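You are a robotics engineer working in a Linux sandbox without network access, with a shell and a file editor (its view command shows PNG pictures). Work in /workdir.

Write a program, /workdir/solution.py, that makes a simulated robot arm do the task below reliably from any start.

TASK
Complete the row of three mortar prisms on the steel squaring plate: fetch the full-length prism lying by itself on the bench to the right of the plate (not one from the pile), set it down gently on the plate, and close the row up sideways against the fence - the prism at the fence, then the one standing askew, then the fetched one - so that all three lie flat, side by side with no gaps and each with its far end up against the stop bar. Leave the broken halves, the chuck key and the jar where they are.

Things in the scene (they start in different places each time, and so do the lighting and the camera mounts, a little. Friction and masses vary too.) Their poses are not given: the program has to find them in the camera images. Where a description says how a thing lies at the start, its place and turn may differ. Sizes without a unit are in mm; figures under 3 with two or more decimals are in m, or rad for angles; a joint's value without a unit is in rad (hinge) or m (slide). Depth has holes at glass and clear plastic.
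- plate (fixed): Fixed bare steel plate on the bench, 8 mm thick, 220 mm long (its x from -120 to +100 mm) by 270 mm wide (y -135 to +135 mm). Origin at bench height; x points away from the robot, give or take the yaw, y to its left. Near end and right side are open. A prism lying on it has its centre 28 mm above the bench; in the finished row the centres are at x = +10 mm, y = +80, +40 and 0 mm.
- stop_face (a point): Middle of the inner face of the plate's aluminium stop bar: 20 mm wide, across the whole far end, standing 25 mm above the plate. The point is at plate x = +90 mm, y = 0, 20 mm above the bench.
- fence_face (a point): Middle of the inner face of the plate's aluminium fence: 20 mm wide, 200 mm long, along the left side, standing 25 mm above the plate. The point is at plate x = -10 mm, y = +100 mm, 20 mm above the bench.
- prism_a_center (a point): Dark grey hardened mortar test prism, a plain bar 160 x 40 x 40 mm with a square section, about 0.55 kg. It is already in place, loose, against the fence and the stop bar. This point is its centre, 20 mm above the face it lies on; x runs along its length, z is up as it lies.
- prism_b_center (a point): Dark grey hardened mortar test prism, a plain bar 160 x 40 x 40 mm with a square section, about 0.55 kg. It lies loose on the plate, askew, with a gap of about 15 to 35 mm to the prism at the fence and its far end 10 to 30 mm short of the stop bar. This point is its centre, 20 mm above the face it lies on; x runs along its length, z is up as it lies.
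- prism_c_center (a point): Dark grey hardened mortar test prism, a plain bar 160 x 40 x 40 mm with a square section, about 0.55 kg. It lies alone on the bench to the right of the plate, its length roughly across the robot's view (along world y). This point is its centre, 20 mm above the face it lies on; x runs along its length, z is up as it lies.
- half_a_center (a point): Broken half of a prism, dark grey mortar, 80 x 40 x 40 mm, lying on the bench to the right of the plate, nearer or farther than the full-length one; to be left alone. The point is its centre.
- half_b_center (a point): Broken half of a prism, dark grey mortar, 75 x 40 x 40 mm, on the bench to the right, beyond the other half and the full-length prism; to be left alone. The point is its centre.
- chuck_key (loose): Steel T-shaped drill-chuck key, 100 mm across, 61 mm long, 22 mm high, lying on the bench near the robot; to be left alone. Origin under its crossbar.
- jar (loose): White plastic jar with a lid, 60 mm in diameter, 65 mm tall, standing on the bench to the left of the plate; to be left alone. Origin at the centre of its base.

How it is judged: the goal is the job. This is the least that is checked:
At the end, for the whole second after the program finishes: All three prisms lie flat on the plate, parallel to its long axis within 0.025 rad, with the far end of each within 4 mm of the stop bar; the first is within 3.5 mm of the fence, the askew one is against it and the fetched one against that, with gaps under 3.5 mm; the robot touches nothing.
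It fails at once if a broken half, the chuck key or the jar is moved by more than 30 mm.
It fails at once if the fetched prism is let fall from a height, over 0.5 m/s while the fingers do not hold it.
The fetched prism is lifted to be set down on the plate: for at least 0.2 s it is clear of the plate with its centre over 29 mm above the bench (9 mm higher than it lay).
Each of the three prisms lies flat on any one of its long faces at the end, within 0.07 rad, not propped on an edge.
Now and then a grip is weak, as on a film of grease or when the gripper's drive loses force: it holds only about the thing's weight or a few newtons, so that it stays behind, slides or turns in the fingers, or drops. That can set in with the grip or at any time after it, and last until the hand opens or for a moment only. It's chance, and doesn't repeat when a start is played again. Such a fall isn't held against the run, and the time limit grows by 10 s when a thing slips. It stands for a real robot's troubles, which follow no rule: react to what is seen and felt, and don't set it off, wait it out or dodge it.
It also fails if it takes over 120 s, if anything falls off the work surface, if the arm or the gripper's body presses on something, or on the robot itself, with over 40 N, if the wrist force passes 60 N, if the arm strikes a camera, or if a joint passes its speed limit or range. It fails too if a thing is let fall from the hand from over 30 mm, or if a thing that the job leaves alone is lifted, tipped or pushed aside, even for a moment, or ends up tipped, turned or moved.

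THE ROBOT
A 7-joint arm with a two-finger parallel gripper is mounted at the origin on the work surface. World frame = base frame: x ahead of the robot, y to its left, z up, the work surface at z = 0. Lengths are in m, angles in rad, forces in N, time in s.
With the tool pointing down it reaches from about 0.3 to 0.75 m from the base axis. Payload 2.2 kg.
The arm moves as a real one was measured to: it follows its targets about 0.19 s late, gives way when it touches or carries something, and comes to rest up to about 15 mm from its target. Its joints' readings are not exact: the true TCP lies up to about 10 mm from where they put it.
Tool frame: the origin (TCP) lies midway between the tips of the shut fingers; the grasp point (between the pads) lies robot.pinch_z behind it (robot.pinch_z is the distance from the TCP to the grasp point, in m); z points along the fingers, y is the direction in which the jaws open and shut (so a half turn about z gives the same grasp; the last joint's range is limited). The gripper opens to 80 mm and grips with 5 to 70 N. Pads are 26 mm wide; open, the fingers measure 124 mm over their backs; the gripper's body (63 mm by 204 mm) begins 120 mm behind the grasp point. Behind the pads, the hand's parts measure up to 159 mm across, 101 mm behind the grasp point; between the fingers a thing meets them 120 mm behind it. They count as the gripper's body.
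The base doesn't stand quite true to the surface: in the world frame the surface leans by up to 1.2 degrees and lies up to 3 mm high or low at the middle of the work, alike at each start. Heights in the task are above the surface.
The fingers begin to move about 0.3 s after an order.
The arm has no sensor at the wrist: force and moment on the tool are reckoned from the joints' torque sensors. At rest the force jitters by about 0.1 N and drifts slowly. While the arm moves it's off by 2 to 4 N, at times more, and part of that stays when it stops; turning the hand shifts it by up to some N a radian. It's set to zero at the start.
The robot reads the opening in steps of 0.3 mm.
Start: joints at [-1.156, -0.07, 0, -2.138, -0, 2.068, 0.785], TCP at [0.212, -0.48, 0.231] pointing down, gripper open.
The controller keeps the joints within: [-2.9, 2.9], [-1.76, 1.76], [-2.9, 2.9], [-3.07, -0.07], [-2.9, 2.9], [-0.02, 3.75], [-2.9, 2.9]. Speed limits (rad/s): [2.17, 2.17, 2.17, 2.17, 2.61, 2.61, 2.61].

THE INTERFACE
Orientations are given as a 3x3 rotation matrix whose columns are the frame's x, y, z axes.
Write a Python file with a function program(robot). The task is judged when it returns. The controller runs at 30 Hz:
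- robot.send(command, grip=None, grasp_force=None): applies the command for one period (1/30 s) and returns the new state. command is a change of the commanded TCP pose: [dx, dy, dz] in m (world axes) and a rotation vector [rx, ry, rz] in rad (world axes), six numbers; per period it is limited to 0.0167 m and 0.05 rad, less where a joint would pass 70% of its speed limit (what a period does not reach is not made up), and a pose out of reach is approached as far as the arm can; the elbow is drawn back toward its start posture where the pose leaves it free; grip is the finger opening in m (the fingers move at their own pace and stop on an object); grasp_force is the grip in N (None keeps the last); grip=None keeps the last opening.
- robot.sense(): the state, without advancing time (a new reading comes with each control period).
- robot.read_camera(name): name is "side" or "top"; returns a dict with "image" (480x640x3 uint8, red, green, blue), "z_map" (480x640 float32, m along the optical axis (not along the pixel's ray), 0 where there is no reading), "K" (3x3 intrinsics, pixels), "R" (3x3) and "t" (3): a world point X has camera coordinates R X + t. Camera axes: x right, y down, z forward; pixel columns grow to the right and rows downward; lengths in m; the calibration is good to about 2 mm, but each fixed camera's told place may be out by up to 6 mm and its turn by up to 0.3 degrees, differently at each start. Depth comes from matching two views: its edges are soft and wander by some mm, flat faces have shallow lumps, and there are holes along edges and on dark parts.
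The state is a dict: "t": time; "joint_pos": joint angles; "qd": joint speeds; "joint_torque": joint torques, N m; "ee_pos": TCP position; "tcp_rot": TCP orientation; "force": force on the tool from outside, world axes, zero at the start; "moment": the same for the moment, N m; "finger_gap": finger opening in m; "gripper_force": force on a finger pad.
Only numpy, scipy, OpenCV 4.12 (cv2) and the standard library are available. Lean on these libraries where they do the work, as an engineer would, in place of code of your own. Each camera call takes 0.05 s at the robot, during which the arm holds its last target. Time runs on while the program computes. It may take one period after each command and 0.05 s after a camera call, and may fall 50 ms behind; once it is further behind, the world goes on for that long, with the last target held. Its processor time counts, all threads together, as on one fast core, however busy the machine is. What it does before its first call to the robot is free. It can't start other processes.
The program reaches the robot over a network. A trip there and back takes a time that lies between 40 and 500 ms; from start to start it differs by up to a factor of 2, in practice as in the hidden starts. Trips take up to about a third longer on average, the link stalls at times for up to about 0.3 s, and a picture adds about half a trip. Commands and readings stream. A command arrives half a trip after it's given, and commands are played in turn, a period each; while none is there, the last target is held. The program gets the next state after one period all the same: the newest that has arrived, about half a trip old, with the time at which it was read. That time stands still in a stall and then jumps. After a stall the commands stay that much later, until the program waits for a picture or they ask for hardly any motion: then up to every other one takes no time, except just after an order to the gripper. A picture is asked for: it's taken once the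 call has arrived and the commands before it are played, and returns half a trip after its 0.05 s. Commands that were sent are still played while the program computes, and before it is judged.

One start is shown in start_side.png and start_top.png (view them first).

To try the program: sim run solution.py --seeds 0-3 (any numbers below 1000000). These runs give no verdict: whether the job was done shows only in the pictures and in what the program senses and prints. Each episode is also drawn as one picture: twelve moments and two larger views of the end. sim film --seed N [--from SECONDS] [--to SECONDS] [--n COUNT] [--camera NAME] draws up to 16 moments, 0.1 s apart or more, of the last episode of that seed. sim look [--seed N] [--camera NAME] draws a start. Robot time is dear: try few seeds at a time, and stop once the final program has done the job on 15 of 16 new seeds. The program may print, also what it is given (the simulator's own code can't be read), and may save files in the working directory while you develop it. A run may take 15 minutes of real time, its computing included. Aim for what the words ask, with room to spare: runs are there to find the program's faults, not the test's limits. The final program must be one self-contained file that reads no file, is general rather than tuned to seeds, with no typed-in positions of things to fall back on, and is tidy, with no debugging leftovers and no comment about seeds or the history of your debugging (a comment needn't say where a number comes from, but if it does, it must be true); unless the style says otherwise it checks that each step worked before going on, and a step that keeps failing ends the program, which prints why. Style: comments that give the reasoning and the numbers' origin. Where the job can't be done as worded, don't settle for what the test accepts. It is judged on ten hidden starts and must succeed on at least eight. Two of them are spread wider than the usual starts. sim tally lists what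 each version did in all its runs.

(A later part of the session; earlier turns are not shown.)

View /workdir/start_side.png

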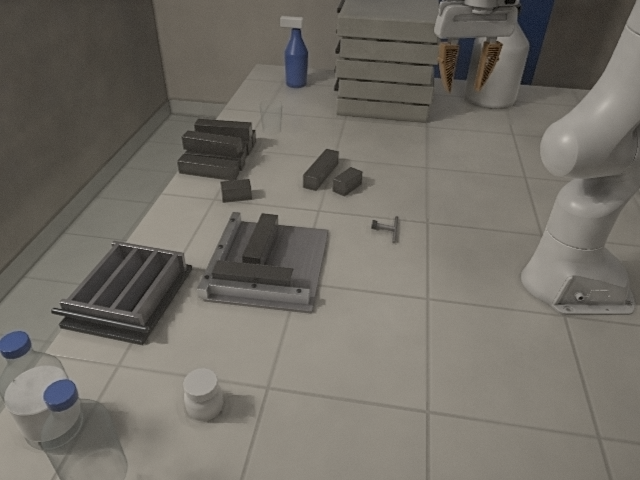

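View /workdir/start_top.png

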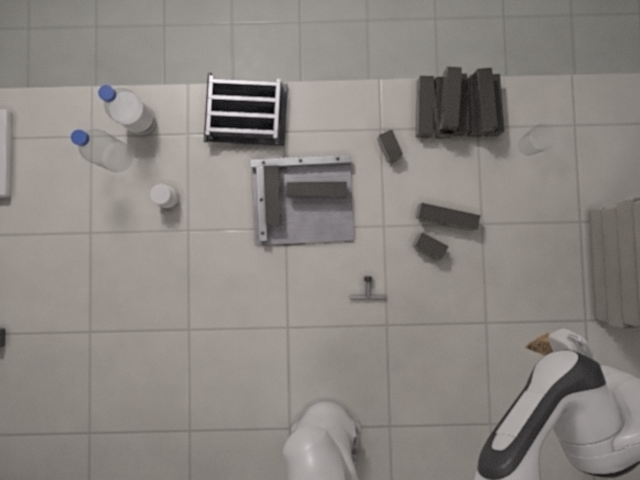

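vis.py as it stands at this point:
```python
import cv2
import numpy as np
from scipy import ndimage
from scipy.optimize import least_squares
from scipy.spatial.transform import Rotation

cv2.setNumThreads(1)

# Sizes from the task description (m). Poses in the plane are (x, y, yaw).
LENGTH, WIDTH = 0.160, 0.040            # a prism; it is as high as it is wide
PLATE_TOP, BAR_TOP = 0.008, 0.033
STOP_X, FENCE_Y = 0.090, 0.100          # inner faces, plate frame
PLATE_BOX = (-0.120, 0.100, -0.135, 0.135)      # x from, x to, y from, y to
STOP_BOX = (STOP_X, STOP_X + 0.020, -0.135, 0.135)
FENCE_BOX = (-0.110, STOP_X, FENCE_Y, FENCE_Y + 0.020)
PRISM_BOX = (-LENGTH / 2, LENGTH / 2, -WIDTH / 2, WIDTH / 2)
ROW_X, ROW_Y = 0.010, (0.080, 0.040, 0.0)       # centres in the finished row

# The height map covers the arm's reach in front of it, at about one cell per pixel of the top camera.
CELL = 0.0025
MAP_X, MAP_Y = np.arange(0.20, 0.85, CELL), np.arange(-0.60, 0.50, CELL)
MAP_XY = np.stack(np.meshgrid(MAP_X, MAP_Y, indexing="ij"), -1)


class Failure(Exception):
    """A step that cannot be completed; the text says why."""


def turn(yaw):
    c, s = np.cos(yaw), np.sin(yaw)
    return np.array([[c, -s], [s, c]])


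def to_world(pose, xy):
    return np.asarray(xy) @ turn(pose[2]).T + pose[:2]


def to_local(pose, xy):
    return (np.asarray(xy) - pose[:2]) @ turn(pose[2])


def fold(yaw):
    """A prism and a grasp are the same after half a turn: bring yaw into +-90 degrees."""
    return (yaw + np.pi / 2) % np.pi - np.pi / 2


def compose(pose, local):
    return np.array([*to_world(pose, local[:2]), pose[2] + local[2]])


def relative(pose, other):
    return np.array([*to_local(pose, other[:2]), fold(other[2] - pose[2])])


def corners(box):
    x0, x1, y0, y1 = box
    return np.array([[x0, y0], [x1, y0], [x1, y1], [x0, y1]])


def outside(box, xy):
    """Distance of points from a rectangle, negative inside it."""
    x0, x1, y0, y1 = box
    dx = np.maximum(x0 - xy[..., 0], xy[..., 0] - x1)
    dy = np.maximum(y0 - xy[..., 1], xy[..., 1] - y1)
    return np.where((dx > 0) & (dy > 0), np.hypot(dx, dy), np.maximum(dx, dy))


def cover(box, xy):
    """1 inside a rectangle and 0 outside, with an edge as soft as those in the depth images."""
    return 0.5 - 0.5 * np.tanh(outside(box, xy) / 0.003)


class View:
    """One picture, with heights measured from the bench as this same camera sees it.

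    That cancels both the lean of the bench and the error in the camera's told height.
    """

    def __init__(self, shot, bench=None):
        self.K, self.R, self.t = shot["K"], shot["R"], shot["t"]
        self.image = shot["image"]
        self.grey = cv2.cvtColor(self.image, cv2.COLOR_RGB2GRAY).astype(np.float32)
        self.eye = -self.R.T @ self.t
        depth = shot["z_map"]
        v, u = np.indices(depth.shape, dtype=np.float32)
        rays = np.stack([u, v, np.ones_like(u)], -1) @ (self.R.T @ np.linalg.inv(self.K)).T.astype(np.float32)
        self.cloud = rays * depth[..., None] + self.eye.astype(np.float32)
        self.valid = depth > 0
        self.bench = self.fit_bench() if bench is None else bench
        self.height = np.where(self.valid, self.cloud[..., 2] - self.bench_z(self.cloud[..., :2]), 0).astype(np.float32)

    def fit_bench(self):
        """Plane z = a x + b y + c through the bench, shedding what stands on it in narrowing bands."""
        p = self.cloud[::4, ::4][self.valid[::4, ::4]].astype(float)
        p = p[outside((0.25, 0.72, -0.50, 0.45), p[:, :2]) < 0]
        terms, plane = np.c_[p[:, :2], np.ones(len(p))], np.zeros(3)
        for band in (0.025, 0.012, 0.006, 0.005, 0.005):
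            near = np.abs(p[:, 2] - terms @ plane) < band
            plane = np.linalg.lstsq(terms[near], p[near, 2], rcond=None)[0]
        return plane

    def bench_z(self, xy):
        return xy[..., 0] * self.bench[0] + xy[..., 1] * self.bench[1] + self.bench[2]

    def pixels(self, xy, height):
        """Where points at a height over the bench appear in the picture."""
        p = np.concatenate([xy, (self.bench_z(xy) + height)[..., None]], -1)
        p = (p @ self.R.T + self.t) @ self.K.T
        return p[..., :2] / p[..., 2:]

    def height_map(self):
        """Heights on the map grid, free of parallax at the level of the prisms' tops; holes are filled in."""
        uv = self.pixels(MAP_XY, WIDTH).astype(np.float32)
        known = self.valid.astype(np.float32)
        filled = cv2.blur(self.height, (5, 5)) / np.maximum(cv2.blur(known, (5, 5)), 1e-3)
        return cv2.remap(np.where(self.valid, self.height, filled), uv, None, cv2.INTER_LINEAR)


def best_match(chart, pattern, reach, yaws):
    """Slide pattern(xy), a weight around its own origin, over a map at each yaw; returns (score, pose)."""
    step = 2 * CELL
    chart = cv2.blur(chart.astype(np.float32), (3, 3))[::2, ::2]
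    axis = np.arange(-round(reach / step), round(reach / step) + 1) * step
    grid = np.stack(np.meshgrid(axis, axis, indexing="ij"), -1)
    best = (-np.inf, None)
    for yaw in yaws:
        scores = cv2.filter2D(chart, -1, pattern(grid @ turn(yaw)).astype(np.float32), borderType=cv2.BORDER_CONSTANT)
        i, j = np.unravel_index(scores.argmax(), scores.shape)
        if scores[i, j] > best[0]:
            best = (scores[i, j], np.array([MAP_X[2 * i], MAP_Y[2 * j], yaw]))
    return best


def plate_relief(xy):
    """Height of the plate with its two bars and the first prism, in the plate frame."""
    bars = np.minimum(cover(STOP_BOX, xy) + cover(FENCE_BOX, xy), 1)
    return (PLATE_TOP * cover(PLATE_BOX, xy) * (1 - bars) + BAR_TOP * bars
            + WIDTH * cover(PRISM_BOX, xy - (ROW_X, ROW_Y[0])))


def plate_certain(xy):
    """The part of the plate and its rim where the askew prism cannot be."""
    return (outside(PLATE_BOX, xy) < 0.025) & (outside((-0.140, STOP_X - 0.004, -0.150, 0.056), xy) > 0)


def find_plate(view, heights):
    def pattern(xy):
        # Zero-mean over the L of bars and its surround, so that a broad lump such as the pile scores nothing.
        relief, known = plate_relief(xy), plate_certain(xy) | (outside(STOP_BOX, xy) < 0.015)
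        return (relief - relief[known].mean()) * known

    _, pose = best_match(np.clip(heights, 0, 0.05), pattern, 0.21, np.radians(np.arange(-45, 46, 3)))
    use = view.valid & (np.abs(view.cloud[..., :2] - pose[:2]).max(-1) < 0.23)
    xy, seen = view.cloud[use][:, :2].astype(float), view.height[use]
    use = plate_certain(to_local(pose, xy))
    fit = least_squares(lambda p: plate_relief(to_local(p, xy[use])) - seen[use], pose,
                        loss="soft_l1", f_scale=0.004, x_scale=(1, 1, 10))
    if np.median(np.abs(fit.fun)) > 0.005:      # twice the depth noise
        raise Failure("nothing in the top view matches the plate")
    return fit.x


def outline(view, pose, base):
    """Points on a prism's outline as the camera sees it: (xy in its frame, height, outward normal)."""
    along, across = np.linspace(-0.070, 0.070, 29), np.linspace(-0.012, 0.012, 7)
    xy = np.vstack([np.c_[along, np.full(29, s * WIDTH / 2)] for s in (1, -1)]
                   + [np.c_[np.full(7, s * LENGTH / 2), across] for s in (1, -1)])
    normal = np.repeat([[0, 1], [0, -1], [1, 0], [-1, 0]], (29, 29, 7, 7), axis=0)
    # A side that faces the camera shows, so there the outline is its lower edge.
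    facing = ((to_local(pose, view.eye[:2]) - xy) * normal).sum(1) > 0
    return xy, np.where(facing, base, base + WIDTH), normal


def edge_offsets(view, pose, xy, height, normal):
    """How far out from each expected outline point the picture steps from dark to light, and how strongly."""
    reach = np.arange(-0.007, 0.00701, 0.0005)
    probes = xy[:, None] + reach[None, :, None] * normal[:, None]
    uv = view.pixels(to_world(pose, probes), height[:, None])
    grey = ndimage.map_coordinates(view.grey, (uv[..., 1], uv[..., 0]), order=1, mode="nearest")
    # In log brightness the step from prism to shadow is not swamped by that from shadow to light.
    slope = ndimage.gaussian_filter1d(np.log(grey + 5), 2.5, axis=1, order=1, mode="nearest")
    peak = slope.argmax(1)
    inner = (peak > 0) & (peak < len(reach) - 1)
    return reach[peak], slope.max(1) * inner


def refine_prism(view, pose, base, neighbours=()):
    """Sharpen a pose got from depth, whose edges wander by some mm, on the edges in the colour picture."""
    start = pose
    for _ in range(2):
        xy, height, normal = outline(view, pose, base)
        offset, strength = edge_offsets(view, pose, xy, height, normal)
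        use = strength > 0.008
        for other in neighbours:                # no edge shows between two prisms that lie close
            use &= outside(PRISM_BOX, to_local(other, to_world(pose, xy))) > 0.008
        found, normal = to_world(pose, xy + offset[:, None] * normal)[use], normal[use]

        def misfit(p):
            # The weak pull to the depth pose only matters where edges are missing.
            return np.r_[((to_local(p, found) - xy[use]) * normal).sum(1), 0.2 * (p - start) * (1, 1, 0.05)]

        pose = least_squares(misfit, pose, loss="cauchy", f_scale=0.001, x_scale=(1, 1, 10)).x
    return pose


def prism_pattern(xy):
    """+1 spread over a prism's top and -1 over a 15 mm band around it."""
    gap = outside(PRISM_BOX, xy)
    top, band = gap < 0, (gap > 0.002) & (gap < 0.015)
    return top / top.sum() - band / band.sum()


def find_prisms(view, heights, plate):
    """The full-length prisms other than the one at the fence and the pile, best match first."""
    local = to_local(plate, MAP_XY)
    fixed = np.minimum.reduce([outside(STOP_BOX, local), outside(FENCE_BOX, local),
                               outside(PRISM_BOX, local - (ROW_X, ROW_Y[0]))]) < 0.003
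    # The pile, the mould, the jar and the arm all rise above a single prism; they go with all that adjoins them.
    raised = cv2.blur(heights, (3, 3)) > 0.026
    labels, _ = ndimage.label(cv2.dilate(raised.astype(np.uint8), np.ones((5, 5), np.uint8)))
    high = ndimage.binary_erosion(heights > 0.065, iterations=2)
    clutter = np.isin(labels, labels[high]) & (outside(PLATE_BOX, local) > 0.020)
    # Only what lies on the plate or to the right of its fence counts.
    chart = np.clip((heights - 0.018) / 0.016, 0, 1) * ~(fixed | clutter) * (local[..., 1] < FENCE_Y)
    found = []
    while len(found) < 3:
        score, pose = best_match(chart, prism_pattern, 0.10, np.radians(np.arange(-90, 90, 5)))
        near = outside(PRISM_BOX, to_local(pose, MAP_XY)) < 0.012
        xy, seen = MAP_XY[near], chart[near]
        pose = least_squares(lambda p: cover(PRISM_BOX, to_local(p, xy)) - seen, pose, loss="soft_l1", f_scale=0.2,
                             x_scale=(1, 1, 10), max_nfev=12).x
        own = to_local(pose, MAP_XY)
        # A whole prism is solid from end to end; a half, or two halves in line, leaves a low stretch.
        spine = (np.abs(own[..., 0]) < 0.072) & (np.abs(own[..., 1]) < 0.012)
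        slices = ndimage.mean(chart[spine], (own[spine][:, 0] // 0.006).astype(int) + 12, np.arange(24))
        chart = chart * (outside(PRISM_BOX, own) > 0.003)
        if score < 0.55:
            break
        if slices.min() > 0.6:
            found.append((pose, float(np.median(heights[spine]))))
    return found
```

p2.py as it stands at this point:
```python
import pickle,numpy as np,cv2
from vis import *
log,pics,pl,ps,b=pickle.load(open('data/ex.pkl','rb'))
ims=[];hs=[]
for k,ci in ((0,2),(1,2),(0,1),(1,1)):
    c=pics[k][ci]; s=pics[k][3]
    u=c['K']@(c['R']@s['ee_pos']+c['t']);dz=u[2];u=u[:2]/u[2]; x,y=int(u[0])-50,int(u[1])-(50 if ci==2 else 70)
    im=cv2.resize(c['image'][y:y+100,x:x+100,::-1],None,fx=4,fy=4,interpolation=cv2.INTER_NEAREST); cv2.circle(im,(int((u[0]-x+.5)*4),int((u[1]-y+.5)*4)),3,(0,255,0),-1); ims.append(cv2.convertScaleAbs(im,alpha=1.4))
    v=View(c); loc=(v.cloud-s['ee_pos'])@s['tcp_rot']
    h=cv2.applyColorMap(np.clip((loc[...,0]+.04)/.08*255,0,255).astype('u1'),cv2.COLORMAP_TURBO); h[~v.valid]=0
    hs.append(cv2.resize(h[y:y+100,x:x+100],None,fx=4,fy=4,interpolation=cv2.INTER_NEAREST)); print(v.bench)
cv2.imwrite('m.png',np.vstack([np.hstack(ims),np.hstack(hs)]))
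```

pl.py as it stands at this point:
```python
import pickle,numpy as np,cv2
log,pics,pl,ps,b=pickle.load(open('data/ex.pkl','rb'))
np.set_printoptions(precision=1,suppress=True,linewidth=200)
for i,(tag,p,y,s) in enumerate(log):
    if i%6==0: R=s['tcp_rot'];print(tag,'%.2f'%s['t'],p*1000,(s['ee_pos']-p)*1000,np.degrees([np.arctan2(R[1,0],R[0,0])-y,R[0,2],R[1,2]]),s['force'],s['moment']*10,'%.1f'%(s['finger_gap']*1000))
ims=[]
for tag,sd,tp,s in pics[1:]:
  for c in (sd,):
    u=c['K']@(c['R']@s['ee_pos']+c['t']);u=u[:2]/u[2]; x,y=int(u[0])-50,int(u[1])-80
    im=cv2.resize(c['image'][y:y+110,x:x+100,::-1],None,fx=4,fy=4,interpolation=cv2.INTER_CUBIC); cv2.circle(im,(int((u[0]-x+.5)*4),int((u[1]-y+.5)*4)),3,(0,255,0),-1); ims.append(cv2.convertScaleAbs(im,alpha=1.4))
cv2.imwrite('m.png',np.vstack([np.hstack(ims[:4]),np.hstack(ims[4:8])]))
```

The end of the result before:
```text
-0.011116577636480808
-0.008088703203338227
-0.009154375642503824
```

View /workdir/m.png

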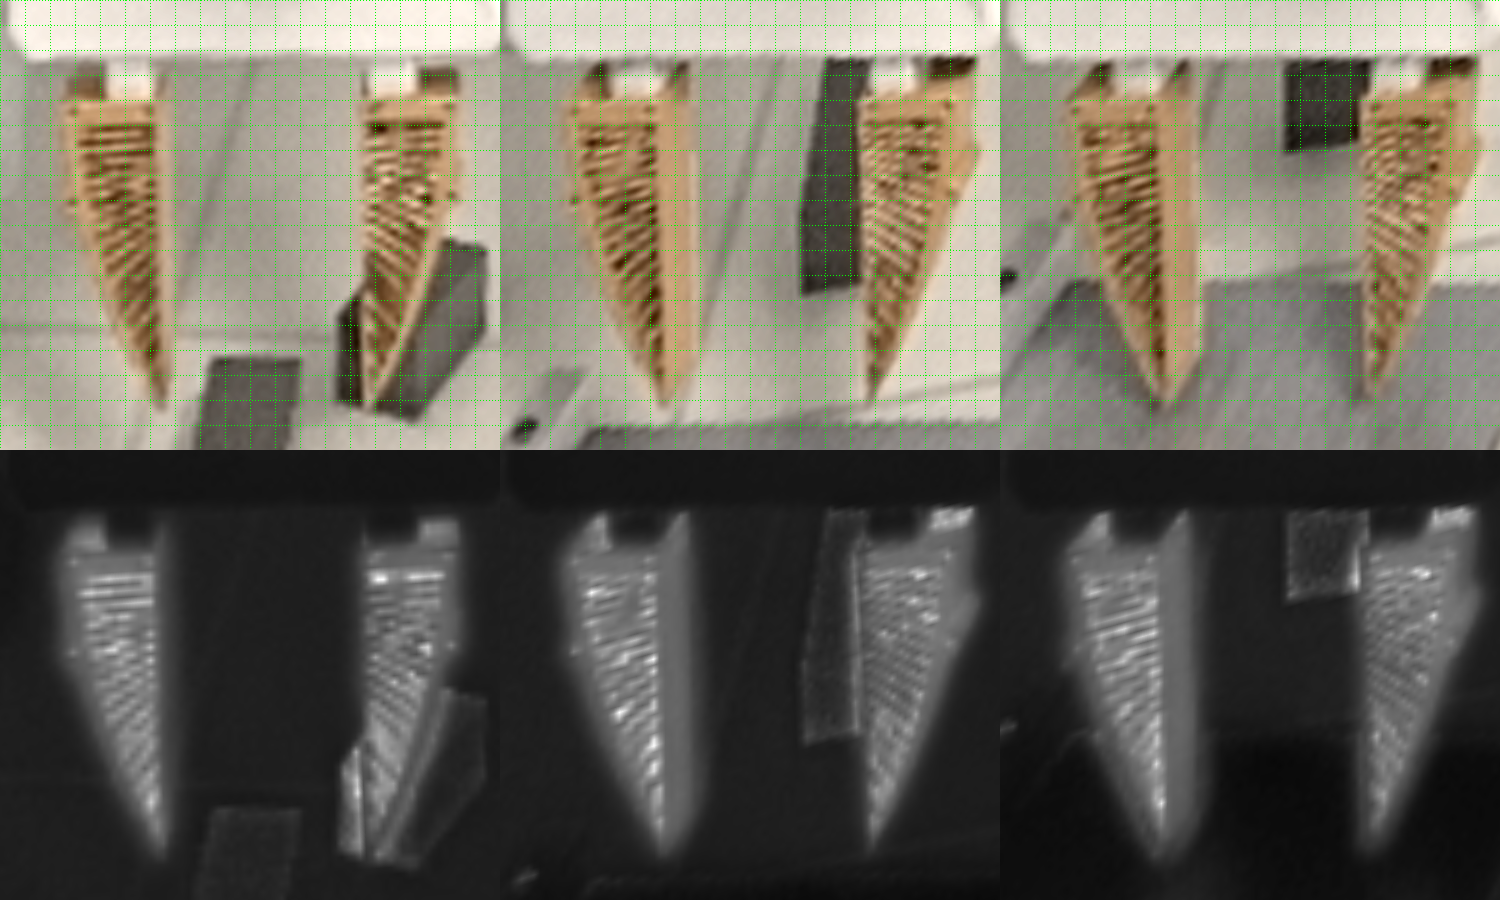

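```bash
cd /workdir; python3 - <<'E'
s=open('vis.py').read()
a=s.index('def outline(');b=s.index('def prism_pattern')
open('edges.py','w').write('from vis import *\n'+s[a:b])
s=s[:a]+s[b:]
s=s.replace("from scipy.spatial.transform import Rotation","from scipy.spatial import ConvexHull")
s=s.replace("# The height map covers",'''# A finger is a wedge with flat sides. Its thickness against the height above its tip was measured in the
# side camera's pictures; it agrees with the given 124 mm over the backs and 159 mm at the root.
FINGER_RISE = np.array([0.0, 0.020, 0.043, 0.083, 0.123])
FINGER_THICK = np.array([0.002, 0.012, 0.022, 0.035, 0.039])
FINGER_HALF_WIDTH, FULL_OPEN = 0.013, 0.080

# The height map covers''')
s+='''

def register(top, side):
    """Rigid motion (2x3 matrix) that takes a bench position as the side camera sees it to the top camera's.

    Both pictures are laid flat on the bench and matched on its marks (tile joints, shadows).
    """
    flat, bare = [], np.ones(MAP_XY.shape[:2], bool)
    for view in (top, side):
        uv = view.pixels(MAP_XY, 0.0).astype(np.float32)
        covered = (np.abs(cv2.blur(view.height, (5, 5))) > 0.005) | (cv2.blur(view.valid.astype(np.float32), (5, 5)) < 0.8)
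        bare &= cv2.remap(covered.astype(np.uint8), uv, None, cv2.INTER_NEAREST, borderValue=1) == 0
        flat.append(cv2.remap(np.log(view.grey + 5), uv, None, cv2.INTER_LINEAR))
    weight = ndimage.binary_erosion(bare, iterations=3).astype(np.float32)
    warp = np.eye(2, 3, dtype=np.float32)
    for sigma in (3.0, 1.2):                    # coarse first: the cameras may disagree by 20 mm
        marks = []
        for picture in flat:
            shade = cv2.GaussianBlur(picture * weight, (0, 0), 6) / (cv2.GaussianBlur(weight, (0, 0), 6) + 1e-4)
            marks.append(cv2.GaussianBlur(np.clip(picture - shade, -0.1, 0.1) * weight, (0, 0), sigma))
        score, warp = cv2.findTransformECC(marks[1], marks[0], warp, cv2.MOTION_EUCLIDEAN,
                                           (cv2.TERM_CRITERIA_COUNT | cv2.TERM_CRITERIA_EPS, 20, 1e-4), None, 1)
    # The warp acts on (column, row), which is (y, x) in cells from the map's corner.
    spin, corner = warp[::-1, 1::-1].astype(float), MAP_XY[0, 0]
    return np.c_[spin, corner + warp[::-1, 2] * CELL - spin @ corner],score


def see_fingers(view, state):
    """Where the TCP is in this camera's own world, from the orange fingers; None if they are not made out."""
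    wedge = np.array([[x, y, -rise] for rise, thick in zip(FINGER_RISE, FINGER_THICK)
                      for x in (-FINGER_HALF_WIDTH, FINGER_HALF_WIDTH) for y in (0.0, thick)])
    wedge[:, 1] += state["finger_gap"] / 2
    fingers = [((wedge * (1, s, 1)) @ state["tcp_rot"].T + state["ee_pos"]) @ view.R.T + view.t for s in (1, -1)]
    outlines = [(f @ view.K.T)[:, :2] / f[:, 2:] for f in fingers]

    # Across the line of sight: slide the expected silhouette over red-minus-blue, enlarged for sub-pixel steps.
    zoom, pad, search = 4, 5, 14                # 14 pixels are about 30 mm
    low = np.floor(np.vstack(outlines).min(0)).astype(int) - pad
    size = np.ceil(np.vstack(outlines).max(0)).astype(int) + pad - low
    silhouette = np.zeros(size[::-1] * zoom, np.uint8)
    for points in outlines:
        cv2.fillConvexPoly(silhouette, cv2.convexHull(np.rint((points - low + 0.5) * zoom - 0.5).astype(np.int32)), 1)
    orange = view.image[..., 0].astype(np.float32) - view.image[..., 2]
    window = cv2.getRectSubPix(orange, (size + 2 * search).tolist(), (low + (size - 1) / 2).tolist())
    window = cv2.resize(window, None, fx=zoom, fy=zoom, interpolation=cv2.INTER_LINEAR)
    scores = cv2.matchTemplate(window, cv2.GaussianBlur(silhouette.astype(np.float32), (0, 0), 1.5 * zoom),
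                               cv2.TM_CCOEFF_NORMED)
    _, score, _, peak = cv2.minMaxLoc(scores)
    if score < 0.7:
        return None
    tcp = view.R @ state["ee_pos"] + view.t
    across = np.r_[(np.array(peak) / zoom - search) / np.diag(view.K)[:2] * np.mean(fingers, (0, 1))[2], 0]

    # Along it: compare the measured depth with where each ray enters the wedges, well inside the silhouette.
    rows, cols = np.nonzero(ndimage.binary_erosion(silhouette[zoom // 2::zoom, zoom // 2::zoom], iterations=2))
    u, v = (np.c_[cols, rows] + low + np.rint(np.array(peak) / zoom - search).astype(int)).T.clip(0, [[639], [479]])
    rays = np.c_[u, v, np.ones(len(u))] @ np.linalg.inv(view.K).T
    expected = np.full(len(u), np.inf)
    for finger in fingers:
        faces = ConvexHull(finger + across).equations
        slant = rays @ faces[:, :3].T
        meet = -faces[:, 3] / slant
        enter, leave = np.where(slant < 0, meet, -np.inf).max(1), np.where(slant > 0, meet, np.inf).min(1)
        expected = np.minimum(expected, np.where(enter < leave, enter, np.inf))
    ratio = (view.cloud[v, u] @ view.R[2] + view.t[2]) / expected
    ratio = ratio[view.valid[v, u] & (np.abs(ratio - 1) < 0.04)]
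    if len(ratio) < 50:
        return None
    return view.R.T @ ((tcp + across) * np.median(ratio) - view.t),score
'''
open('vis.py','w').write(s)
E
cat > t2.py <<'E'
import pickle,time
from vis import *
np.set_printoptions(precision=1,suppress=True,linewidth=200)
log,pics,pl,ps,b=pickle.load(open('data/ex.pkl','rb'))
def sh(top,side,M,s):
    r=see_fingers(side,s)
    if r is None: return None
    p,sc=r; xy=M@np.r_[p[:2],1]; h=p[2]-side.bench_z(p[:2])
    return (s['ee_pos']-np.r_[xy,h+top.bench_z(xy)])*1000,round(sc,2)
top,side=View(pics[0][2]),View(pics[0][1]); t=time.process_time();M,sc=register(top,side); print(sc,time.process_time()-t)
for tag,sd,tp,s in pics:
    t=time.process_time();print(tag,sh(top,View(sd,side.bench),M,s),time.process_time()-t)
for k in range(6):
  d=pickle.load(open(f'data/s{k}.pkl','rb'))
  for j in (0,2):
    top,side=View(d[j][1]),View(d[j+1][1]); M,sc=register(top,side)
    H=top.height_map(); p=find_plate(top,H); ps=find_prisms(top,H,p)
    o=[]
    for q,h in ps:
        xy=side.cloud[...,:2]@M[:,:2].T+M[:,2]; l=to_local(q,xy); m=side.valid&(outside(PRISM_BOX,l)<.008)&(side.height>h-.012)
        o.append((np.percentile(l[m],3,axis=0)+np.percentile(l[m],97,axis=0))*500)
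    print(k,round(sc,2),(M@[.5,-.2,1]-[.5,-.2])*1000,np.degrees(M[1,0]).round(2),o,sh(top,side,M,pics[0][3]))
E
python3 t2.py
```

```text
0.8910917766241239 0.04997505800000002
start (array([-4.1, -2.7,  5. ]), 0.82) 0.012297983999999929
overC (array([-0., -2.,  9.]), 0.98) 0.012463254000000035
overP (array([ 2.1, -2.6,  5.5]), 0.9) 0.012745985000000015
closed (array([ 2.8,  0.1, 10.5]), 0.88) 0.011436173999999966
touch (array([ 4. ,  1.4, 10.1]), 0.86) 0.011048023000000073
turn (array([ 1.4, -1. ,  8.6]), 0.95) 0.013449955000000013
low (array([ 1.8, -2.3,  6.7]), 0.94) 0.013279815999999833
push (array([ 1.8, -1.5,  6.1]), 0.9) 0.013503476000000125
back (array([ 1.9, -2.1,  5.6]), 0.91) 0.013290825000000117
0 0.88 [4.9 3.3] -0.12 [array([-6.3,  1.9]), array([-3.5,  2.8])] (array([-4. , -2.7,  4.8]), 0.82)
0 0.89 [5.1 3. ] -0.11 [array([-5.2,  2.2]), array([-3.3,  2.5])] (array([-4.2, -2.1,  5.5]), 0.82)
1 0.84 [-3.2 10.5] 0.09 [array([-4.4,  1. ]), array([1.7, 1.6])] (array([ 3.2, -9.5, 10. ]), 0.72)
1 0.85 [-3.1 10.2] 0.13 [array([-3.9,  1. ]), array([2.7, 1.4])] (array([  2.7, -11. ,   9.9]), 0.73)
2 0.87 [-2.5 -4.1] -0.21 [array([-2.4,  1. ]), array([ 7.1, -2.2])] (array([-6.4, -3.9,  8.3]), 0.84)
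2 0.86 [-2.4 -4.3] -0.2 [array([-3.2,  0.5]), array([ 5.6, -3.4])] (array([-6.3, -2.4,  9.2]), 0.84)
3 0.89 [ 1.6 -5.6] -0.01 [array([-6. ,  2.3]), array([2.3, 2.4])] (array([-2.2, -0.5,  3.5]), 0.83)
3 0.89 [ 1.6 -5.8] 0.0 [array([-4.5,  4.3]), array([3.7, 0.9])] (array([-2.4, -1.5,  3.8]), 0.83)
4 0.81 [-6.7  1.4] -0.47 [array([ 3.4, -0.6]), array([-1.1,  0.2])] (array([ 6.6, -2.1, 14.1]), 0.81)
4 0.81 [-6.7  1.4] -0.47 [array([-0.3,  0.1]), array([ 3.1, -0.5])] (array([ 6.6, -1.8, 14.3]), 0.81)
5 0.85 [-3.1  1.6] -0.31 [array([-0.2,  1.1]), array([-4.6,  2.7])] (array([ 3.1, -2.4, 13.4]), 0.82)
5 0.85 [-3.1  1.5] -0.32 [array([-6.2,  3.4]), array([-0.1,  1.2])] (array([ 3.1, -3.4, 13. ]), 0.82)
```

```bash
cd /workdir; sed -i 's/ - spin @ corner\],score/ - spin @ corner]/; s/- view.t),score/- view.t)/' vis.py
cat > act.py <<'E'


# ------------------------------------------------------------------------------------------------ planning

def obstacles(heights, plate, prism=None):
    """Height map of what stands on the bench or the plate (zero elsewhere), leaving out the given prism."""
    smooth = cv2.blur(heights, (3, 3))
    floor = PLATE_TOP * (outside(PLATE_BOX, to_local(plate, MAP_XY)) < 0.006)
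    stands = smooth > floor + 0.007             # clear of the lumps in the depth image
    stands &= ~ndimage.binary_dilation(heights > 0.150, iterations=6)       # that is the parked arm
    if prism is not None:
        stands &= outside(PRISM_BOX, to_local(prism, MAP_XY)) > 0.008       # with its blurred rim
    return np.where(stands, heights, 0)


def plan_grasp(prism, top, things):
    """Choose where to take a prism so that each finger comes down midway between it and any neighbour."""
    xy, height = to_local(prism, MAP_XY[things > 0]), things[things > 0]
    options = []
    for overlap in (0.028, 0.021, 0.012):       # the wedge is thinner near its tip; 12 mm stays above the bars
        rise = height - (top - overlap)
        room = np.abs(xy[:, 1]) - WIDTH / 2 - np.interp(rise, FINGER_RISE, FINGER_THICK)
        for along in np.arange(-0.030, 0.031, 0.010):
            beside = (np.abs(xy[:, 0] - along) < FINGER_HALF_WIDTH + 0.008) & (rise > -0.003)
            left, right = (room[beside & (s * xy[:, 1] > 0)].min(initial=0.036) / 2 for s in (1, -1))
            # Clearance counts up to 10 mm. A deep grip over the centre of mass is least apt to slip or turn.
            merit = min(left, right, 0.010) - 0.12 * abs(along) - 12 * (0.028 - overlap) ** 2 * 1.5
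            options.append((merit, Grasp(along, (left - right) / 2, overlap, WIDTH + left + right, min(left, right))))
    return max(options)[1]


def plan_carry(start, goal, things):
    """Two straight legs for a held prism that keep it away from things, so that a drop would hit nothing.

    Returns the pose between the legs and the height of the tallest thing within 25 mm of the swept area.
    """
    clear = (ndimage.distance_transform_edt(things == 0) - ndimage.distance_transform_edt(things > 0)) * CELL
    span = np.arange(-0.20, 0.201, 0.025)
    dx, dy, share = (g.ravel() for g in np.meshgrid(span, span, np.linspace(0, 1, 5)))
    vias = np.c_[(start[:2] + goal[:2]) / 2 + np.c_[dx, dy], start[2] + share * (goal[2] - start[2])]
    vias = vias[np.abs(np.hypot(*vias[:, :2].T) - 0.52) < 0.19]             # well within the arm's reach
    u = np.linspace(0, 1, 12)[None, :, None]
    paths = np.concatenate([start + u * (vias[:, None] - start), vias[:, None] + u * (goal - vias[:, None])], 1)
    # The prism is taken as a row of discs of 24 mm radius, which just about covers its corners.
    heading = np.stack([np.cos(paths[..., 2]), np.sin(paths[..., 2])], -1)
    discs = paths[..., None, :2] + np.linspace(-0.068, 0.068, 7)[:, None] * heading[..., None, :]
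    cells = np.moveaxis((discs - MAP_XY[0, 0]) / CELL, -1, 0)
    gap = ndimage.map_coordinates(clear, cells, order=1, mode="nearest").min(-1) - 0.024
    stride = np.linalg.norm(np.diff(paths, axis=1) * (1, 1, LENGTH / 2), axis=-1)
    # Each 12 mm closer to a thing makes a stretch of the way e times dearer.
    best = (stride * (1 + 20 * np.exp(-gap[:, 1:] / 0.012))).sum(1).argmin()
    near = cv2.dilate(things, cv2.getStructuringElement(cv2.MORPH_ELLIPSE, (39, 39)))      # 24 + 25 mm
    return vias[best], float(ndimage.map_coordinates(near, cells[:, best], order=0, mode="nearest").max())


def right_edge(local):
    """Plate y of a prism's rightmost corner."""
    return to_world(local, corners(PRISM_BOX))[:, 1].min()


def squarable(local):
    """On the plate and straight enough for a sideways push to square it rather than wedge it."""
    return abs(local[2]) < np.radians(15) and local[0] > -0.045 and right_edge(local) > PLATE_BOX[2] + 0.010


def row_faults(view, plate):
    """How far each near end stands off from its place in a closed row, and the right side at both its ends."""
    reach = np.arange(-0.020, 0.060, 0.0005)

    def edge(point, outward):
        lane = np.linspace(-0.012, 0.012, 9)[:, None, None] * np.flip(outward)
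        uv = view.pixels(to_world(plate, point + lane + reach[:, None] * outward), PLATE_TOP + WIDTH)
        where = (uv[..., 1], uv[..., 0])
        known = ndimage.map_coordinates(view.valid.astype(float), where, order=1).sum(0)
        profile = ndimage.map_coordinates(view.height, where, order=1).sum(0) / np.maximum(known, 1e-6)
        return reach[np.nonzero(profile > PLATE_TOP + WIDTH / 2)[0].max(initial=0)]

    ends = [edge(np.array([STOP_X - LENGTH, y]), np.array([-1, 0])) for y in ROW_Y]
    side = [edge(np.array([ROW_X + x, FENCE_Y - 3 * WIDTH]), np.array([0, -1])) for x in (-0.050, 0.050)]
    return np.array(ends), np.array(side)


# ------------------------------------------------------------------------------------------------- the arm

class Arm:
    """Moves the downward-pointing hand; poses are (x, y, z, yaw) as the joints read them."""

    def __init__(self, robot):
        self.robot = robot
        self.recent = deque([robot.sense()], maxlen=10)
        self.target = np.r_[self.state["ee_pos"], 0.0]
        self.target[3] = self.pose[3]
        self.home = self.target.copy()

    @property
    def state(self):
        return self.recent[-1]

    @property
    def pose(self):
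        rot = self.state["tcp_rot"]
        off = (np.arctan2(rot[1, 0], rot[0, 0]) - self.target[3] + np.pi) % (2 * np.pi) - np.pi
        return np.r_[self.state["ee_pos"], self.target[3] + off]

    @property
    def force(self):
        """Averaged over 0.2 s: it jitters by a newton or two while the arm moves."""
        return np.mean([s["force"] for s in list(self.recent)[-6:]], axis=0)

    @property
    def velocity(self):
        """Over the last third of a second; None while the link stalls, when no change in the readings means nothing."""
        old, new = self.recent[0], self.state
        span = new["t"] - old["t"]
        return (new["ee_pos"] - old["ee_pos"]) / span if span > 0.2 else None

    def tick(self, step=(0, 0, 0, 0), **grip):
        self.target = self.target + step
        self.recent.append(self.robot.send([step[0], step[1], step[2], 0, 0, step[3]], **grip))

    def wait(self, done, least=0.0, most=3.0):
        start = self.state["t"]
        while self.state["t"] - start < most:
            self.tick()
            if self.state["t"] - start >= least and done():
                return True
        return False

    def rest(self):
        self.wait(lambda: self.velocity is not None and np.linalg.norm(self.velocity) < 0.015
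                  and abs(self.state["qd"][6]) < 0.05, least=LAG)

    def set_fingers(self, opening):
        """Open or shut the empty fingers, and wait until they are there."""
        self.tick(grip=opening)
        if not self.wait(lambda: abs(self.state["finger_gap"] - opening) < 0.003):
            raise Retry("the fingers did not reach their opening")

    @staticmethod
    def wrist(x, y, yaw):
        """The last joint's angle for a pose: 0.785 when the hand's x axis points away from the base, as at the start."""
        return 0.785 + np.arctan2(y, x) - yaw

    def nearest_yaw(self, *poses):
        """Half turns to add to some (x, y, yaw) poses so that the last joint can do them all, turning least."""
        turns = [k * np.pi for k in range(-2, 3)]
        return min(turns, key=lambda k: abs(poses[0][2] + k - self.target[3])
                   + 100 * max(0, max(abs(self.wrist(x, y, yaw + k)) for x, y, yaw in poses) - 2.45))

    def glide(self, goal, speed=0.30, stop=lambda: False):
        """Smooth straight move of the target at a mean speed; False if stop() cut it short."""
        way = goal - self.target
        wrist = self.wrist(*goal[[0, 1, 3]]) - self.wrist(*self.target[[0, 1, 3]])
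        # The peak rate is 1.57 times the mean; these means keep it below the controller's caps.
        seconds = max(np.linalg.norm(way[:3]) / speed, abs(way[3]) / 0.9, abs(wrist) / 1.05, 0.4)
        for share in np.diff(0.5 - 0.5 * np.cos(np.linspace(0, np.pi, int(seconds * RATE) + 2))):
            self.tick(way * share)
            if stop():
                return False
        return True

    @staticmethod
    def steer(error):
        """One period's correction of the target, against the joint friction that leaves the arm up to 15 mm off.

        The error is taken out at 1/s, slowly enough for the lag, but at no less than 6 mm/s to get through the
        friction's dead band. Errors under 1.5 mm (0.3 degrees) are left alone.
        """
        size = np.abs(error) / (1, 1, 1, 3.5)
        return np.where(size > 0.0015, np.sign(error) * np.clip(size, 0.006, 0.020) * (1, 1, 1, 3.5), 0) / RATE

    def vertical(self, goal, speed, sideways=0.004, touch=6.0, stop=lambda: False):
        """Go up or down to a pose, steering onto its vertical line; True if something was touched on the way down."""
        before, left, idle = self.force[2], goal[2] - self.pose[2], 0.0
        down = left < 0
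        while idle < 3.0 and not stop():
            error = goal - self.pose
            if down and self.force[2] - before > touch:
                return True
            if left == 0 and abs(error[2]) < 0.003 and np.hypot(*error[:2]) < sideways:
                break
            step = self.steer(error)
            if idle < LAG:                      # until the arm has caught up, the error in height is only lag
                step[2] = np.clip(left, -speed / RATE, speed / RATE)
                left -= step[2]
            idle += (left == 0) / RATE
            self.tick(step)
        return False

    def push(self, line, direction, length):
        """Push along a level line until the hand stalls; returns the pose there, or None if it never did."""
        direction = np.r_[direction, 0, 0]
        before, stalled = self.force, None
        # The arm yields about 2 mm per newton, so the target has to run some 50 mm past the contact.
        for _ in range(int((length + 0.060) / PUSH_SPEED * RATE)):
            error = line - self.pose
            self.tick(direction * PUSH_SPEED / RATE + self.steer(error - (error @ direction) * direction))
            load, velocity = (before - self.force) @ direction[:3], self.velocity
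            # Sliding two prisms takes 5 to 10 N; more than that with the hand at rest is the fence or the stop bar.
            if load > 22 or (load > 10 and velocity is not None and velocity @ direction[:3] < 0.006):
                self.wait(lambda: True, least=0.3)
                stalled = self.pose
                break
        # Back straight off along the line, so that the fingers do not rub the prisms on their way up.
        self.glide(self.target + ((self.pose - self.target) @ direction - 0.022) * direction, speed=0.08)
        return stalled


# ------------------------------------------------------------------------------------------------- the job

class Job:
    """Look, do the next thing that the scene still needs, and look again.

    Places are (x, y, height over the bench, yaw) as the top camera sees them; shift takes them to joint readings.
    """

    def __init__(self, robot):
        self.robot, self.arm = robot, Arm(robot)
        self.shift = np.zeros(3)
        self.time_limit = 120.0
        self.top = View(robot.read_camera("top"))
        self.side = View(robot.read_camera("side"))
        self.side_to_top = register(self.top, self.side)
        self.heights = self.top.height_map()
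        self.plate = find_plate(self.top, self.heights)
        self.sort_prisms()

    def sort_prisms(self):
        """The askew prism is the one nearest the first; the fetched one comes from the right and stays to its right."""
        found = find_prisms(self.top, self.heights, self.plate)
        if len(found) < 2:
            raise Retry(f"only {len(found)} of the two loose prisms could be seen")
        found = sorted(found[:2], key=lambda f: np.hypot(*(to_local(self.plate, f.pose[:2]) - (ROW_X, ROW_Y[0]))))
        self.askew, self.fetched = found

    def look(self):
        """Take the arm back to where it started, out of the top camera's way, and find the prisms again."""
        self.rise()
        home = self.arm.home.copy()
        home[3] = np.clip(self.arm.target[3], home[3] - 1.2, home[3] + 2.6)
        self.arm.glide(home)
        self.top = View(self.robot.read_camera("top"), self.top.bench)
        self.heights = self.top.height_map()
        self.sort_prisms()

    def place(self, pose, height):
        return np.r_[np.r_[pose[:2], self.top.bench_z(pose[:2]) + height] + self.shift, pose[2]]

    def hand_height(self):
        tip = self.arm.pose[:3] - self.shift
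        return tip[2] - self.top.bench_z(tip[:2])

    def rise(self):
        up = self.arm.target.copy()
        up[2] = max(up[2], self.place(up[[0, 1, 3]], TRAVEL_HEIGHT)[2])
        self.arm.glide(up, speed=0.15)

    def side_view(self):
        view = View(self.robot.read_camera("side"), self.side.bench)
        self.arm.tick()
        return view

    def calibrate(self):
        """Find the fingers in the side view, to cancel the errors of both the joint readings and the top camera."""
        view = self.side_view()
        seen = see_fingers(view, self.arm.state)
        if seen is None:
            print("fingers not made out in the side view: keeping the last hand-eye correction")
            return
        xy = self.side_to_top @ np.r_[seen[:2], 1]
        self.shift = self.arm.pose[:3] - np.r_[xy, seen[2] - view.bench_z(seen[:2]) + self.top.bench_z(xy)]

    def reach_in(self, pose, height, opening, sideways=0.004, calibrate=True):
        """Bring the fingertips down to a height, lining them up while they are still above the prisms."""
        self.rise()
        self.arm.tick(grip=opening)
        self.arm.glide(self.place(pose, TRAVEL_HEIGHT))
        self.arm.rest()
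        self.arm.set_fingers(opening)
        if calibrate:
            self.calibrate()
        for level, speed in ((PLATE_TOP + WIDTH + 0.010, 0.05), (height, 0.04)):
            goal = self.place(pose, level)
            if self.arm.vertical(goal, speed, sideways):
                raise Retry("the fingers met something on their way down")
            if np.hypot(*(goal - self.arm.pose)[:2]) > sideways + 0.003:
                raise Retry("the hand would not line up")

    def move_prism(self, prism, local_goal, over_things):
        """Pick a prism up and set it down at a pose on the plate."""
        arm, things = self.arm, obstacles(self.heights, self.plate, prism.pose)
        grasp = plan_grasp(prism.pose, prism.top, things)
        if grasp.clearance < 0.002:
            raise Failure("there is no room for the fingers beside the prism")
        # Shutting the fingers centres the prism between them, which moves it away from a close neighbour.
        start, goal = compose(prism.pose, (0, grasp.aside, 0)), compose(self.plate, local_goal)
        goal[2] = start[2] + fold(goal[2] - start[2])
        via, tallest = plan_carry(start, goal, things)
        half_turns = (0, 0, arm.nearest_yaw(start, via, goal))
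        start, via, goal = (compose(p, (grasp.along, 0, 0)) + half_turns for p in (start, via, goal))
        tip = WIDTH - grasp.overlap             # fingertips over the prism's underside
        # Carry it low, so that a slip is a short fall, but over anything that the way passes close to.
        underside = max(PLATE_TOP, prism.top - WIDTH, tallest if over_things else 0) + 0.016

        self.reach_in(start, prism.top - grasp.overlap, grasp.opening, np.clip(grasp.clearance / 3, 0.002, 0.004))
        arm.tick(grip=0.0, grasp_force=GRIP_FORCE)
        arm.wait(lambda: arm.state["gripper_force"] > 3 and np.ptp([s["finger_gap"] for s in arm.recent]) < 0.001,
                 least=0.7, most=2.0)

        def lost():
            return arm.state["finger_gap"] < WIDTH - 0.012

        try:
            if lost() or arm.state["finger_gap"] > WIDTH + 0.006:
                raise Retry("the fingers did not shut on the prism's sides")
            arm.vertical(self.place(start, underside + tip), 0.06, sideways=0.010, stop=lost)
            if lost() or not self.hangs_level(compose(start, (0, 0, -half_turns[2])), grasp):
                raise Slip("the prism slipped as it was lifted")
            # Keep the offset in height that makes up for the arm's sag under the load.
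            sag, unloaded = (0, 0, arm.target[2] - arm.pose[2], 0), arm.force
            for pose in (via, goal):
                if not arm.glide(self.place(pose, underside + tip) + sag, 0.13,
                                 lambda: lost() or np.linalg.norm(arm.force - unloaded) > 14):
                    raise Slip("the prism slipped from the fingers") if lost() else Retry("the carried prism met something")
            arm.rest()
            self.set_down(goal, PLATE_TOP + tip, lost)
        except Retry:
            # Whatever went wrong, a prism still in the fingers is put down where it is, not dropped.
            arm.glide(arm.pose)
            arm.rest()
            if not lost():
                self.set_down(arm.pose[[0, 1, 3]] - (*self.shift[:2], 0), tip, lost)
            self.release(min(grasp.opening, RELEASE_OPENING))
            raise
        self.release(RELEASE_OPENING)

    def hangs_level(self, hand, grasp):
        """Whether the side camera sees the top of the lifted prism where a firm grip would hold it, at both ends."""
        view = self.side_view()
        own = to_local(hand, view.cloud[..., :2] @ self.side_to_top[:, :2].T + self.side_to_top[:, 2])
        above = view.height - (self.hand_height() + grasp.overlap)
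        along = own[..., 0] + grasp.along
        on_it = view.valid & (np.abs(own[..., 1]) < 0.018) & (np.abs(own[..., 0]) > 0.022) & (np.abs(above + 0.010) < 0.045)
        ends = [above[on_it & (np.abs(along - x) < 0.018)] for x in (-0.052, 0.052)]
        ends = [np.percentile(e, 75) for e in ends if len(e) > 15]      # the hand may hide one end
        print("DBG hang", np.round(ends, 4), self.arm.state["finger_gap"], self.arm.state["gripper_force"])
        return bool(ends) and np.abs(ends).max() < 0.012

    def set_down(self, pose, height, lost):
        """Lower the held prism until its weight is felt to leave the hand, expected with the fingertips at a height."""
        arm = self.arm
        if self.hand_height() > height + 0.030:
            touched = arm.vertical(self.place(pose, height + 0.018), 0.05, sideways=0.006, stop=lost)
        else:
            touched = False
        touched = touched or arm.vertical(self.place(pose, height - 0.010), 0.025, stop=lost)
        if lost():
            raise Slip("the prism slipped from the fingers")
        print("DBG setdown", touched, round(self.hand_height() - height, 4))
        if self.hand_height() > height + 0.006:
            # Early contact: it may have turned in the fingers and stand on one end. A light grip lets it settle flat.
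            arm.tick(grip=0.0, grasp_force=5)
            arm.wait(lambda: True, least=0.6)
            arm.vertical(self.place(pose, height + 0.002), 0.02, sideways=0.010, touch=10)

    def release(self, opening):
        # Take the downward load off first, or the fingertips would jump onto the plate.
        self.arm.tick(grip=opening, grasp_force=GRIP_FORCE)
        self.arm.glide(np.r_[self.arm.target[:2], max(self.arm.pose[2], self.arm.target[2]), self.arm.target[3]])
        self.arm.set_fingers(opening)

    def push(self, start, end, opening, things, calibrate=True):
        """Push with the flat sides of both fingers, from one plate point until they stall at the other."""
        start, end = to_world(self.plate, start), to_world(self.plate, end)
        length = np.linalg.norm(end - start)
        direction = (end - start) / length
        pose = np.r_[start, np.arctan2(direction[1], direction[0])]
        pose[2] += self.arm.nearest_yaw(pose)
        # Low, so that the prisms slide and don't roll, but above a low thing such as the key by the plate's edge.
        under = things[outside((-0.018, 0.018, -opening / 2 - 0.018, opening / 2 + 0.018), to_local(pose, MAP_XY)) < 0]
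        height = max(PLATE_TOP + 0.012, under.max() + 0.008)
        if height > PLATE_TOP + WIDTH - 0.010:
            raise Failure("something stands where the fingers have to come down to push")
        self.reach_in(pose, height, opening, calibrate=calibrate)
        line = self.place(pose, height)
        line[2] = self.place(np.r_[(start + end) / 2, 0], height)[2]
        stalled = self.arm.push(line, direction, length)
        if stalled is None:
            raise Retry("a push met no resistance")
        short = length - (stalled - line)[:2] @ direction
        print("DBG push short %.1f" % (short * 1000), "h %.1f" % (height * 1000), np.round(self.shift * 1000, 1), self.arm.state["t"])
        if abs(short) > 0.008:                  # more than the hand-eye correction can be off
            raise Retry(f"a push stalled {short * 1000:.0f} mm before its end")

    def off_plate_things(self):
        return obstacles(self.heights, self.plate) * (outside(PLATE_BOX, to_local(self.plate, MAP_XY)) > 0.002)

    def push_sideways(self, x, edge, count, calibrate=True):
        """Close a row of count prisms against the fence. The open fingers touch at two points, which squares it."""
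        self.push((x, edge - FINGER_HALF_WIDTH - PUSH_RUN_UP), (x, FENCE_Y - count * WIDTH - FINGER_HALF_WIDTH),
                  FULL_OPEN, self.off_plate_things(), calibrate)

    def push_to_stop(self, y, edge):
        """Push two neighbouring prisms, which meet at plate y, up to the stop bar with one finger behind each."""
        self.push((edge - FINGER_HALF_WIDTH - PUSH_RUN_UP, y), (STOP_X - LENGTH - FINGER_HALF_WIDTH, y),
                  0.024, self.off_plate_things(), calibrate=False)

    def straighten_askew(self):
        local = relative(self.plate, self.askew.pose)
        grasp = plan_grasp(*self.askew, obstacles(self.heights, self.plate, self.askew.pose))
        # Pushing needs no grip, so it is used when it will do, or when a finger would hardly fit beside the first prism.
        if (squarable(local) and right_edge(local) > -0.100) or (grasp.clearance < 0.006 and abs(local[2]) < np.radians(35)):
            self.push_sideways(local[0], right_edge(local), 2)
        else:
            self.move_prism(self.askew, (SET_DOWN_X, ROW_Y[1] - FINGER_ROOM, 0), over_things=False)

    def fetch(self):
        edge = right_edge(relative(self.plate, self.askew.pose))
        self.move_prism(self.fetched, (SET_DOWN_X, edge - FINGER_ROOM - WIDTH / 2, 0), over_things=True)

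    def close_row(self):
        """Sideways, then up to the stop bar, then sideways again, since sliding endwise can open the row a little."""
        askew, fetched = (relative(self.plate, p.pose) for p in (self.askew, self.fetched))
        self.push_sideways(np.clip(fetched[0], -0.030, ROW_X), right_edge(fetched), 3)
        # Squaring may have moved the near ends back by a few millimetres.
        edge = min(askew[0], fetched[0]) - LENGTH / 2 - 0.005
        self.push_to_stop((ROW_Y[1] + ROW_Y[2]) / 2, edge)
        if row_faults(self.top, self.plate)[0][0] > ROW_TOLERANCE:          # the first prism was dragged back
            self.push_to_stop((ROW_Y[0] + ROW_Y[1]) / 2, edge)
        self.push_sideways(ROW_X, FENCE_Y - 3 * WIDTH - 0.003, 3, calibrate=False)

    def next_step(self):
        askew, fetched = (relative(self.plate, p.pose) for p in (self.askew, self.fetched))
        print("DBG", self.arm.state["t"], *[np.round(p * (1000, 1000, 57.3), 1) for p in (askew, fetched)], np.round([self.askew.top, self.fetched.top], 3))
        if squarable(askew) and squarable(fetched) and max(self.askew.top, self.fetched.top) < PLATE_TOP + WIDTH + 0.005:
            return self.close_row
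        # The fetched prism and the fingers behind it need the plate's right-hand 105 mm.
        if not squarable(askew) or right_edge(askew) < -0.030:
            return self.straighten_askew
        return self.fetch

    def run(self):
        tries = Counter()
        while True:
            step = self.next_step()
            tries[step.__name__] += 1
            if tries[step.__name__] > MAX_TRIES:
                raise Failure(f"{step.__name__} did not work in {MAX_TRIES} tries")
            try:
                step()
                worked = True
            except Retry as trouble:
                print(f"{step.__name__}: {trouble}")
                self.time_limit += 10 * isinstance(trouble, Slip)
                worked = False
            self.look()
            if step == self.close_row and worked:
                ends, side = row_faults(self.top, self.plate)
                report = f"near ends {np.round(ends * 1000, 1)} mm, right side {np.round(side * 1000, 1)} mm from their places"
                if max(ends.max(), side.max()) < ROW_TOLERANCE:
                    print(f"done at {self.arm.state['t']:.0f} s: every push stalled in place; seen: {report}")
                    return
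                print(f"the row does not look closed: {report}")
            if self.arm.state["t"] > self.time_limit - 30:
                raise Failure("too little time is left for another step")


def program(robot):
    try:
        Job(robot).run()
    except (Failure, Retry) as reason:
        print(f"stopped: {reason}")
E
python3 - <<'E'
s=open('vis.py').read()
s=s.replace("import cv2\n","from collections import Counter, deque, namedtuple\n\nimport cv2\n",1)
s=s.replace('''class Failure(Exception):
    """A step that cannot be completed; the text says why."""
''','''RATE = 30                   # control periods per second
LAG = 0.5                   # from a command to its effect in the readings: the arm's 0.19 s and a network trip
TRAVEL_HEIGHT = 0.100       # fingertips over the bench between steps; the pile, the tallest thing near, is 80 mm
GRIP_FORCE = 50             # about ten times a prism's weight
RELEASE_OPENING = 0.056     # 8 mm each side of a prism
FINGER_ROOM = 0.035         # left beside a prism that is set down: those 8 mm, 16 mm of finger and 11 mm to spare
SET_DOWN_X = ROW_X - 0.016  # short of the stop bar by more than the arm can be off
PUSH_RUN_UP = 0.012         # the fingers come down this far from what they are to push
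PUSH_SPEED = 0.040          # in one LAG the target runs on 20 mm, which adds about 10 N
ROW_TOLERANCE = 0.004
MAX_TRIES = 4

Prism = namedtuple("Prism", "pose top")
Grasp = namedtuple("Grasp", "along aside overlap opening clearance")


class Failure(Exception):
    """The job cannot go on; the text says why."""


class Retry(Exception):
    """A step did not work, but may after another look."""


class Slip(Retry):
    """The grip did not hold."""
''')
s=s.replace("found.append((pose, float(np.median(heights[spine]))))","found.append(Prism(pose, float(np.median(heights[spine]))))")
open('solution.py','w').write(s+open('act.py').read())
E
cat > devtail.py <<'E'

import pickle
_program=program
class Rec:
    def __init__(s,r): s.r=r; s.log=[]; s.pics=[]; s.pinch_z=r.pinch_z
    def sense(s): return s.r.sense()
    def send(s,c,**k):
        st=s.r.send(c,**k); s.log.append((np.array(c),k,st)); return st
    def read_camera(s,n):
        c=s.r.read_camera(n); s.pics.append((n,c,len(s.log))); return c
def program(robot):
    r=Rec(robot)
    try: _program(r)
    finally:
        for n in ('top','side'): r.read_camera(n)
        k=int(abs(r.pics[0][1]['t'][0])*1e6); print('rec',k)
        pickle.dump((r.log,r.pics),open(f'/workdir/data/r{k}.pkl','wb'))
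E
cat solution.py > cal.py; cat >> cal.py <<'E'
def program(robot):
    j=Job(robot); out=[]
    b=relative(j.plate,j.askew.pose); y=-.1 if b[1]>-.04 else .0
    for yaw,op in ((np.pi/2,.08),(0,.07)):
        pose=compose(j.plate,(-.02,y,yaw)); pose[2]+=j.arm.nearest_yaw(pose)
        j.rise(); j.arm.glide(j.place(pose,.1)); j.arm.rest(); j.arm.set_fingers(op)
        j.side_view()
        c=robot.read_camera('side'); j.arm.tick(); s=j.arm.state
        j.arm.vertical(j.place(pose,.035),.05); print(j.arm.state['t'],j.arm.pose-j.place(pose,.035))
        if yaw: print(j.arm.vertical(j.place(pose,-.012),.025)); z=j.hand_height(); print(z)
        out.append((c,s,z))
    j.rise()
    j.calibrate=lambda:out.append((robot.read_camera('side'),(j.arm.tick(),j.arm.state)[1],z))
    j.shift[2]=z-.008
    try: j.push_sideways(b[0],right_edge(b),2)
    except Retry as e: print(e)
    try: j.push_to_stop(.06,b[0]-.085)
    except Retry as e: print(e)
    k=int(abs(j.top.t[0])*1e6)
    pickle.dump((out,j.top,j.side.bench,j.side_to_top,j.plate)[:1]+(j.top.bench,j.side.bench,j.side_to_top,j.plate),open(f'/workdir/data/k{k}.pkl','wb')); print(k)
import pickle
E
sim run cal.py --seeds 1,2,4,5
```

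```text
seed 1: ran (39.08 s, 0.47 s of it while the program computed)
  peaks (forces smoothed over 0.04 s; joint_speed as a share of its limit): {'wrist_N': 17.25, 'joint_speed': 0.58}
  printed:
    8.1833 [ 0.00138056 -0.00091161  0.00289662 -0.01286038]
    True
    0.011206659444167672
    17.1 [-0.00274679 -0.00169389  0.00297715  0.00285003]
    DBG push short 11.1 h 20.0 [0.  0.  3.2] 27.6833
    a push stalled 11 mm before its end
    DBG push short -10.5 h 20.0 [0.  0.  3.2] 37.5083
    a push stalled -11 mm before its end
    21297
seed 2: ran (37.18 s, 0.44 s of it while the program computed)
  peaks (forces smoothed over 0.04 s; joint_speed as a share of its limit): {'wrist_N': 18.09, 'joint_speed': 0.61}
  printed:
    7.625 [-0.00085106 -0.00025023  0.00231682  0.003755  ]
    True
    0.01066488098039245
    16.5417 [-0.00267965  0.00120393  0.00285368 -0.00314869]
    DBG push short 0.9 h 20.0 [0.  0.  2.7] 25.9333
    DBG push short -0.7 h 20.0 [0.  0.  2.7] 35.6333
    10759
seed 4: ran (35.02 s, 0.44 s of it while the program computed)
  peaks (forces smoothed over 0.04 s; joint_speed as a share of its limit): {'wrist_N': 16.73, 'joint_speed': 0.6}
  printed:
    7.2417 [-6.73706540e-04 -9.41768187e-05  2.84370811e-03  3.45221210e-03]
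    True
    0.018541988662603464
    15.3833 [-0.00281465  0.00028953  0.0029738   0.00179637]
    DBG push short -4.6 h 20.0 [ 0.   0.  10.5] 24.4333
    DBG push short -10.2 h 20.0 [ 0.   0.  10.5] 33.5417
    a push stalled -10 mm before its end
    10211
seed 5: ran (37.72 s, 0.46 s of it while the program computed)
  peaks (forces smoothed over 0.04 s; joint_speed as a share of its limit): {'wrist_N': 17.74, 'joint_speed': 0.61}
  printed:
    6.8583 [-0.00161578  0.00012644  0.00277053  0.00171706]
    True
    0.015538362541277708
    15.525 [-0.00207962 -0.00142488  0.0029296  -0.0005668 ]
    DBG push short -0.1 h 20.0 [0.  0.  7.5] 26.45
    DBG push short -8.0 h 20.0 [0.  0.  7.5] 36.1833
    7618
seed 1 drawn, picture: /workdir/pics/film_11_1.png
seed 2 drawn, picture: /workdir/pics/film_11_2.png
seed 4 drawn, picture: /workdir/pics/film_11_4.png
seed 5 drawn, picture: /workdir/pics/film_11_5.png
4 run
```

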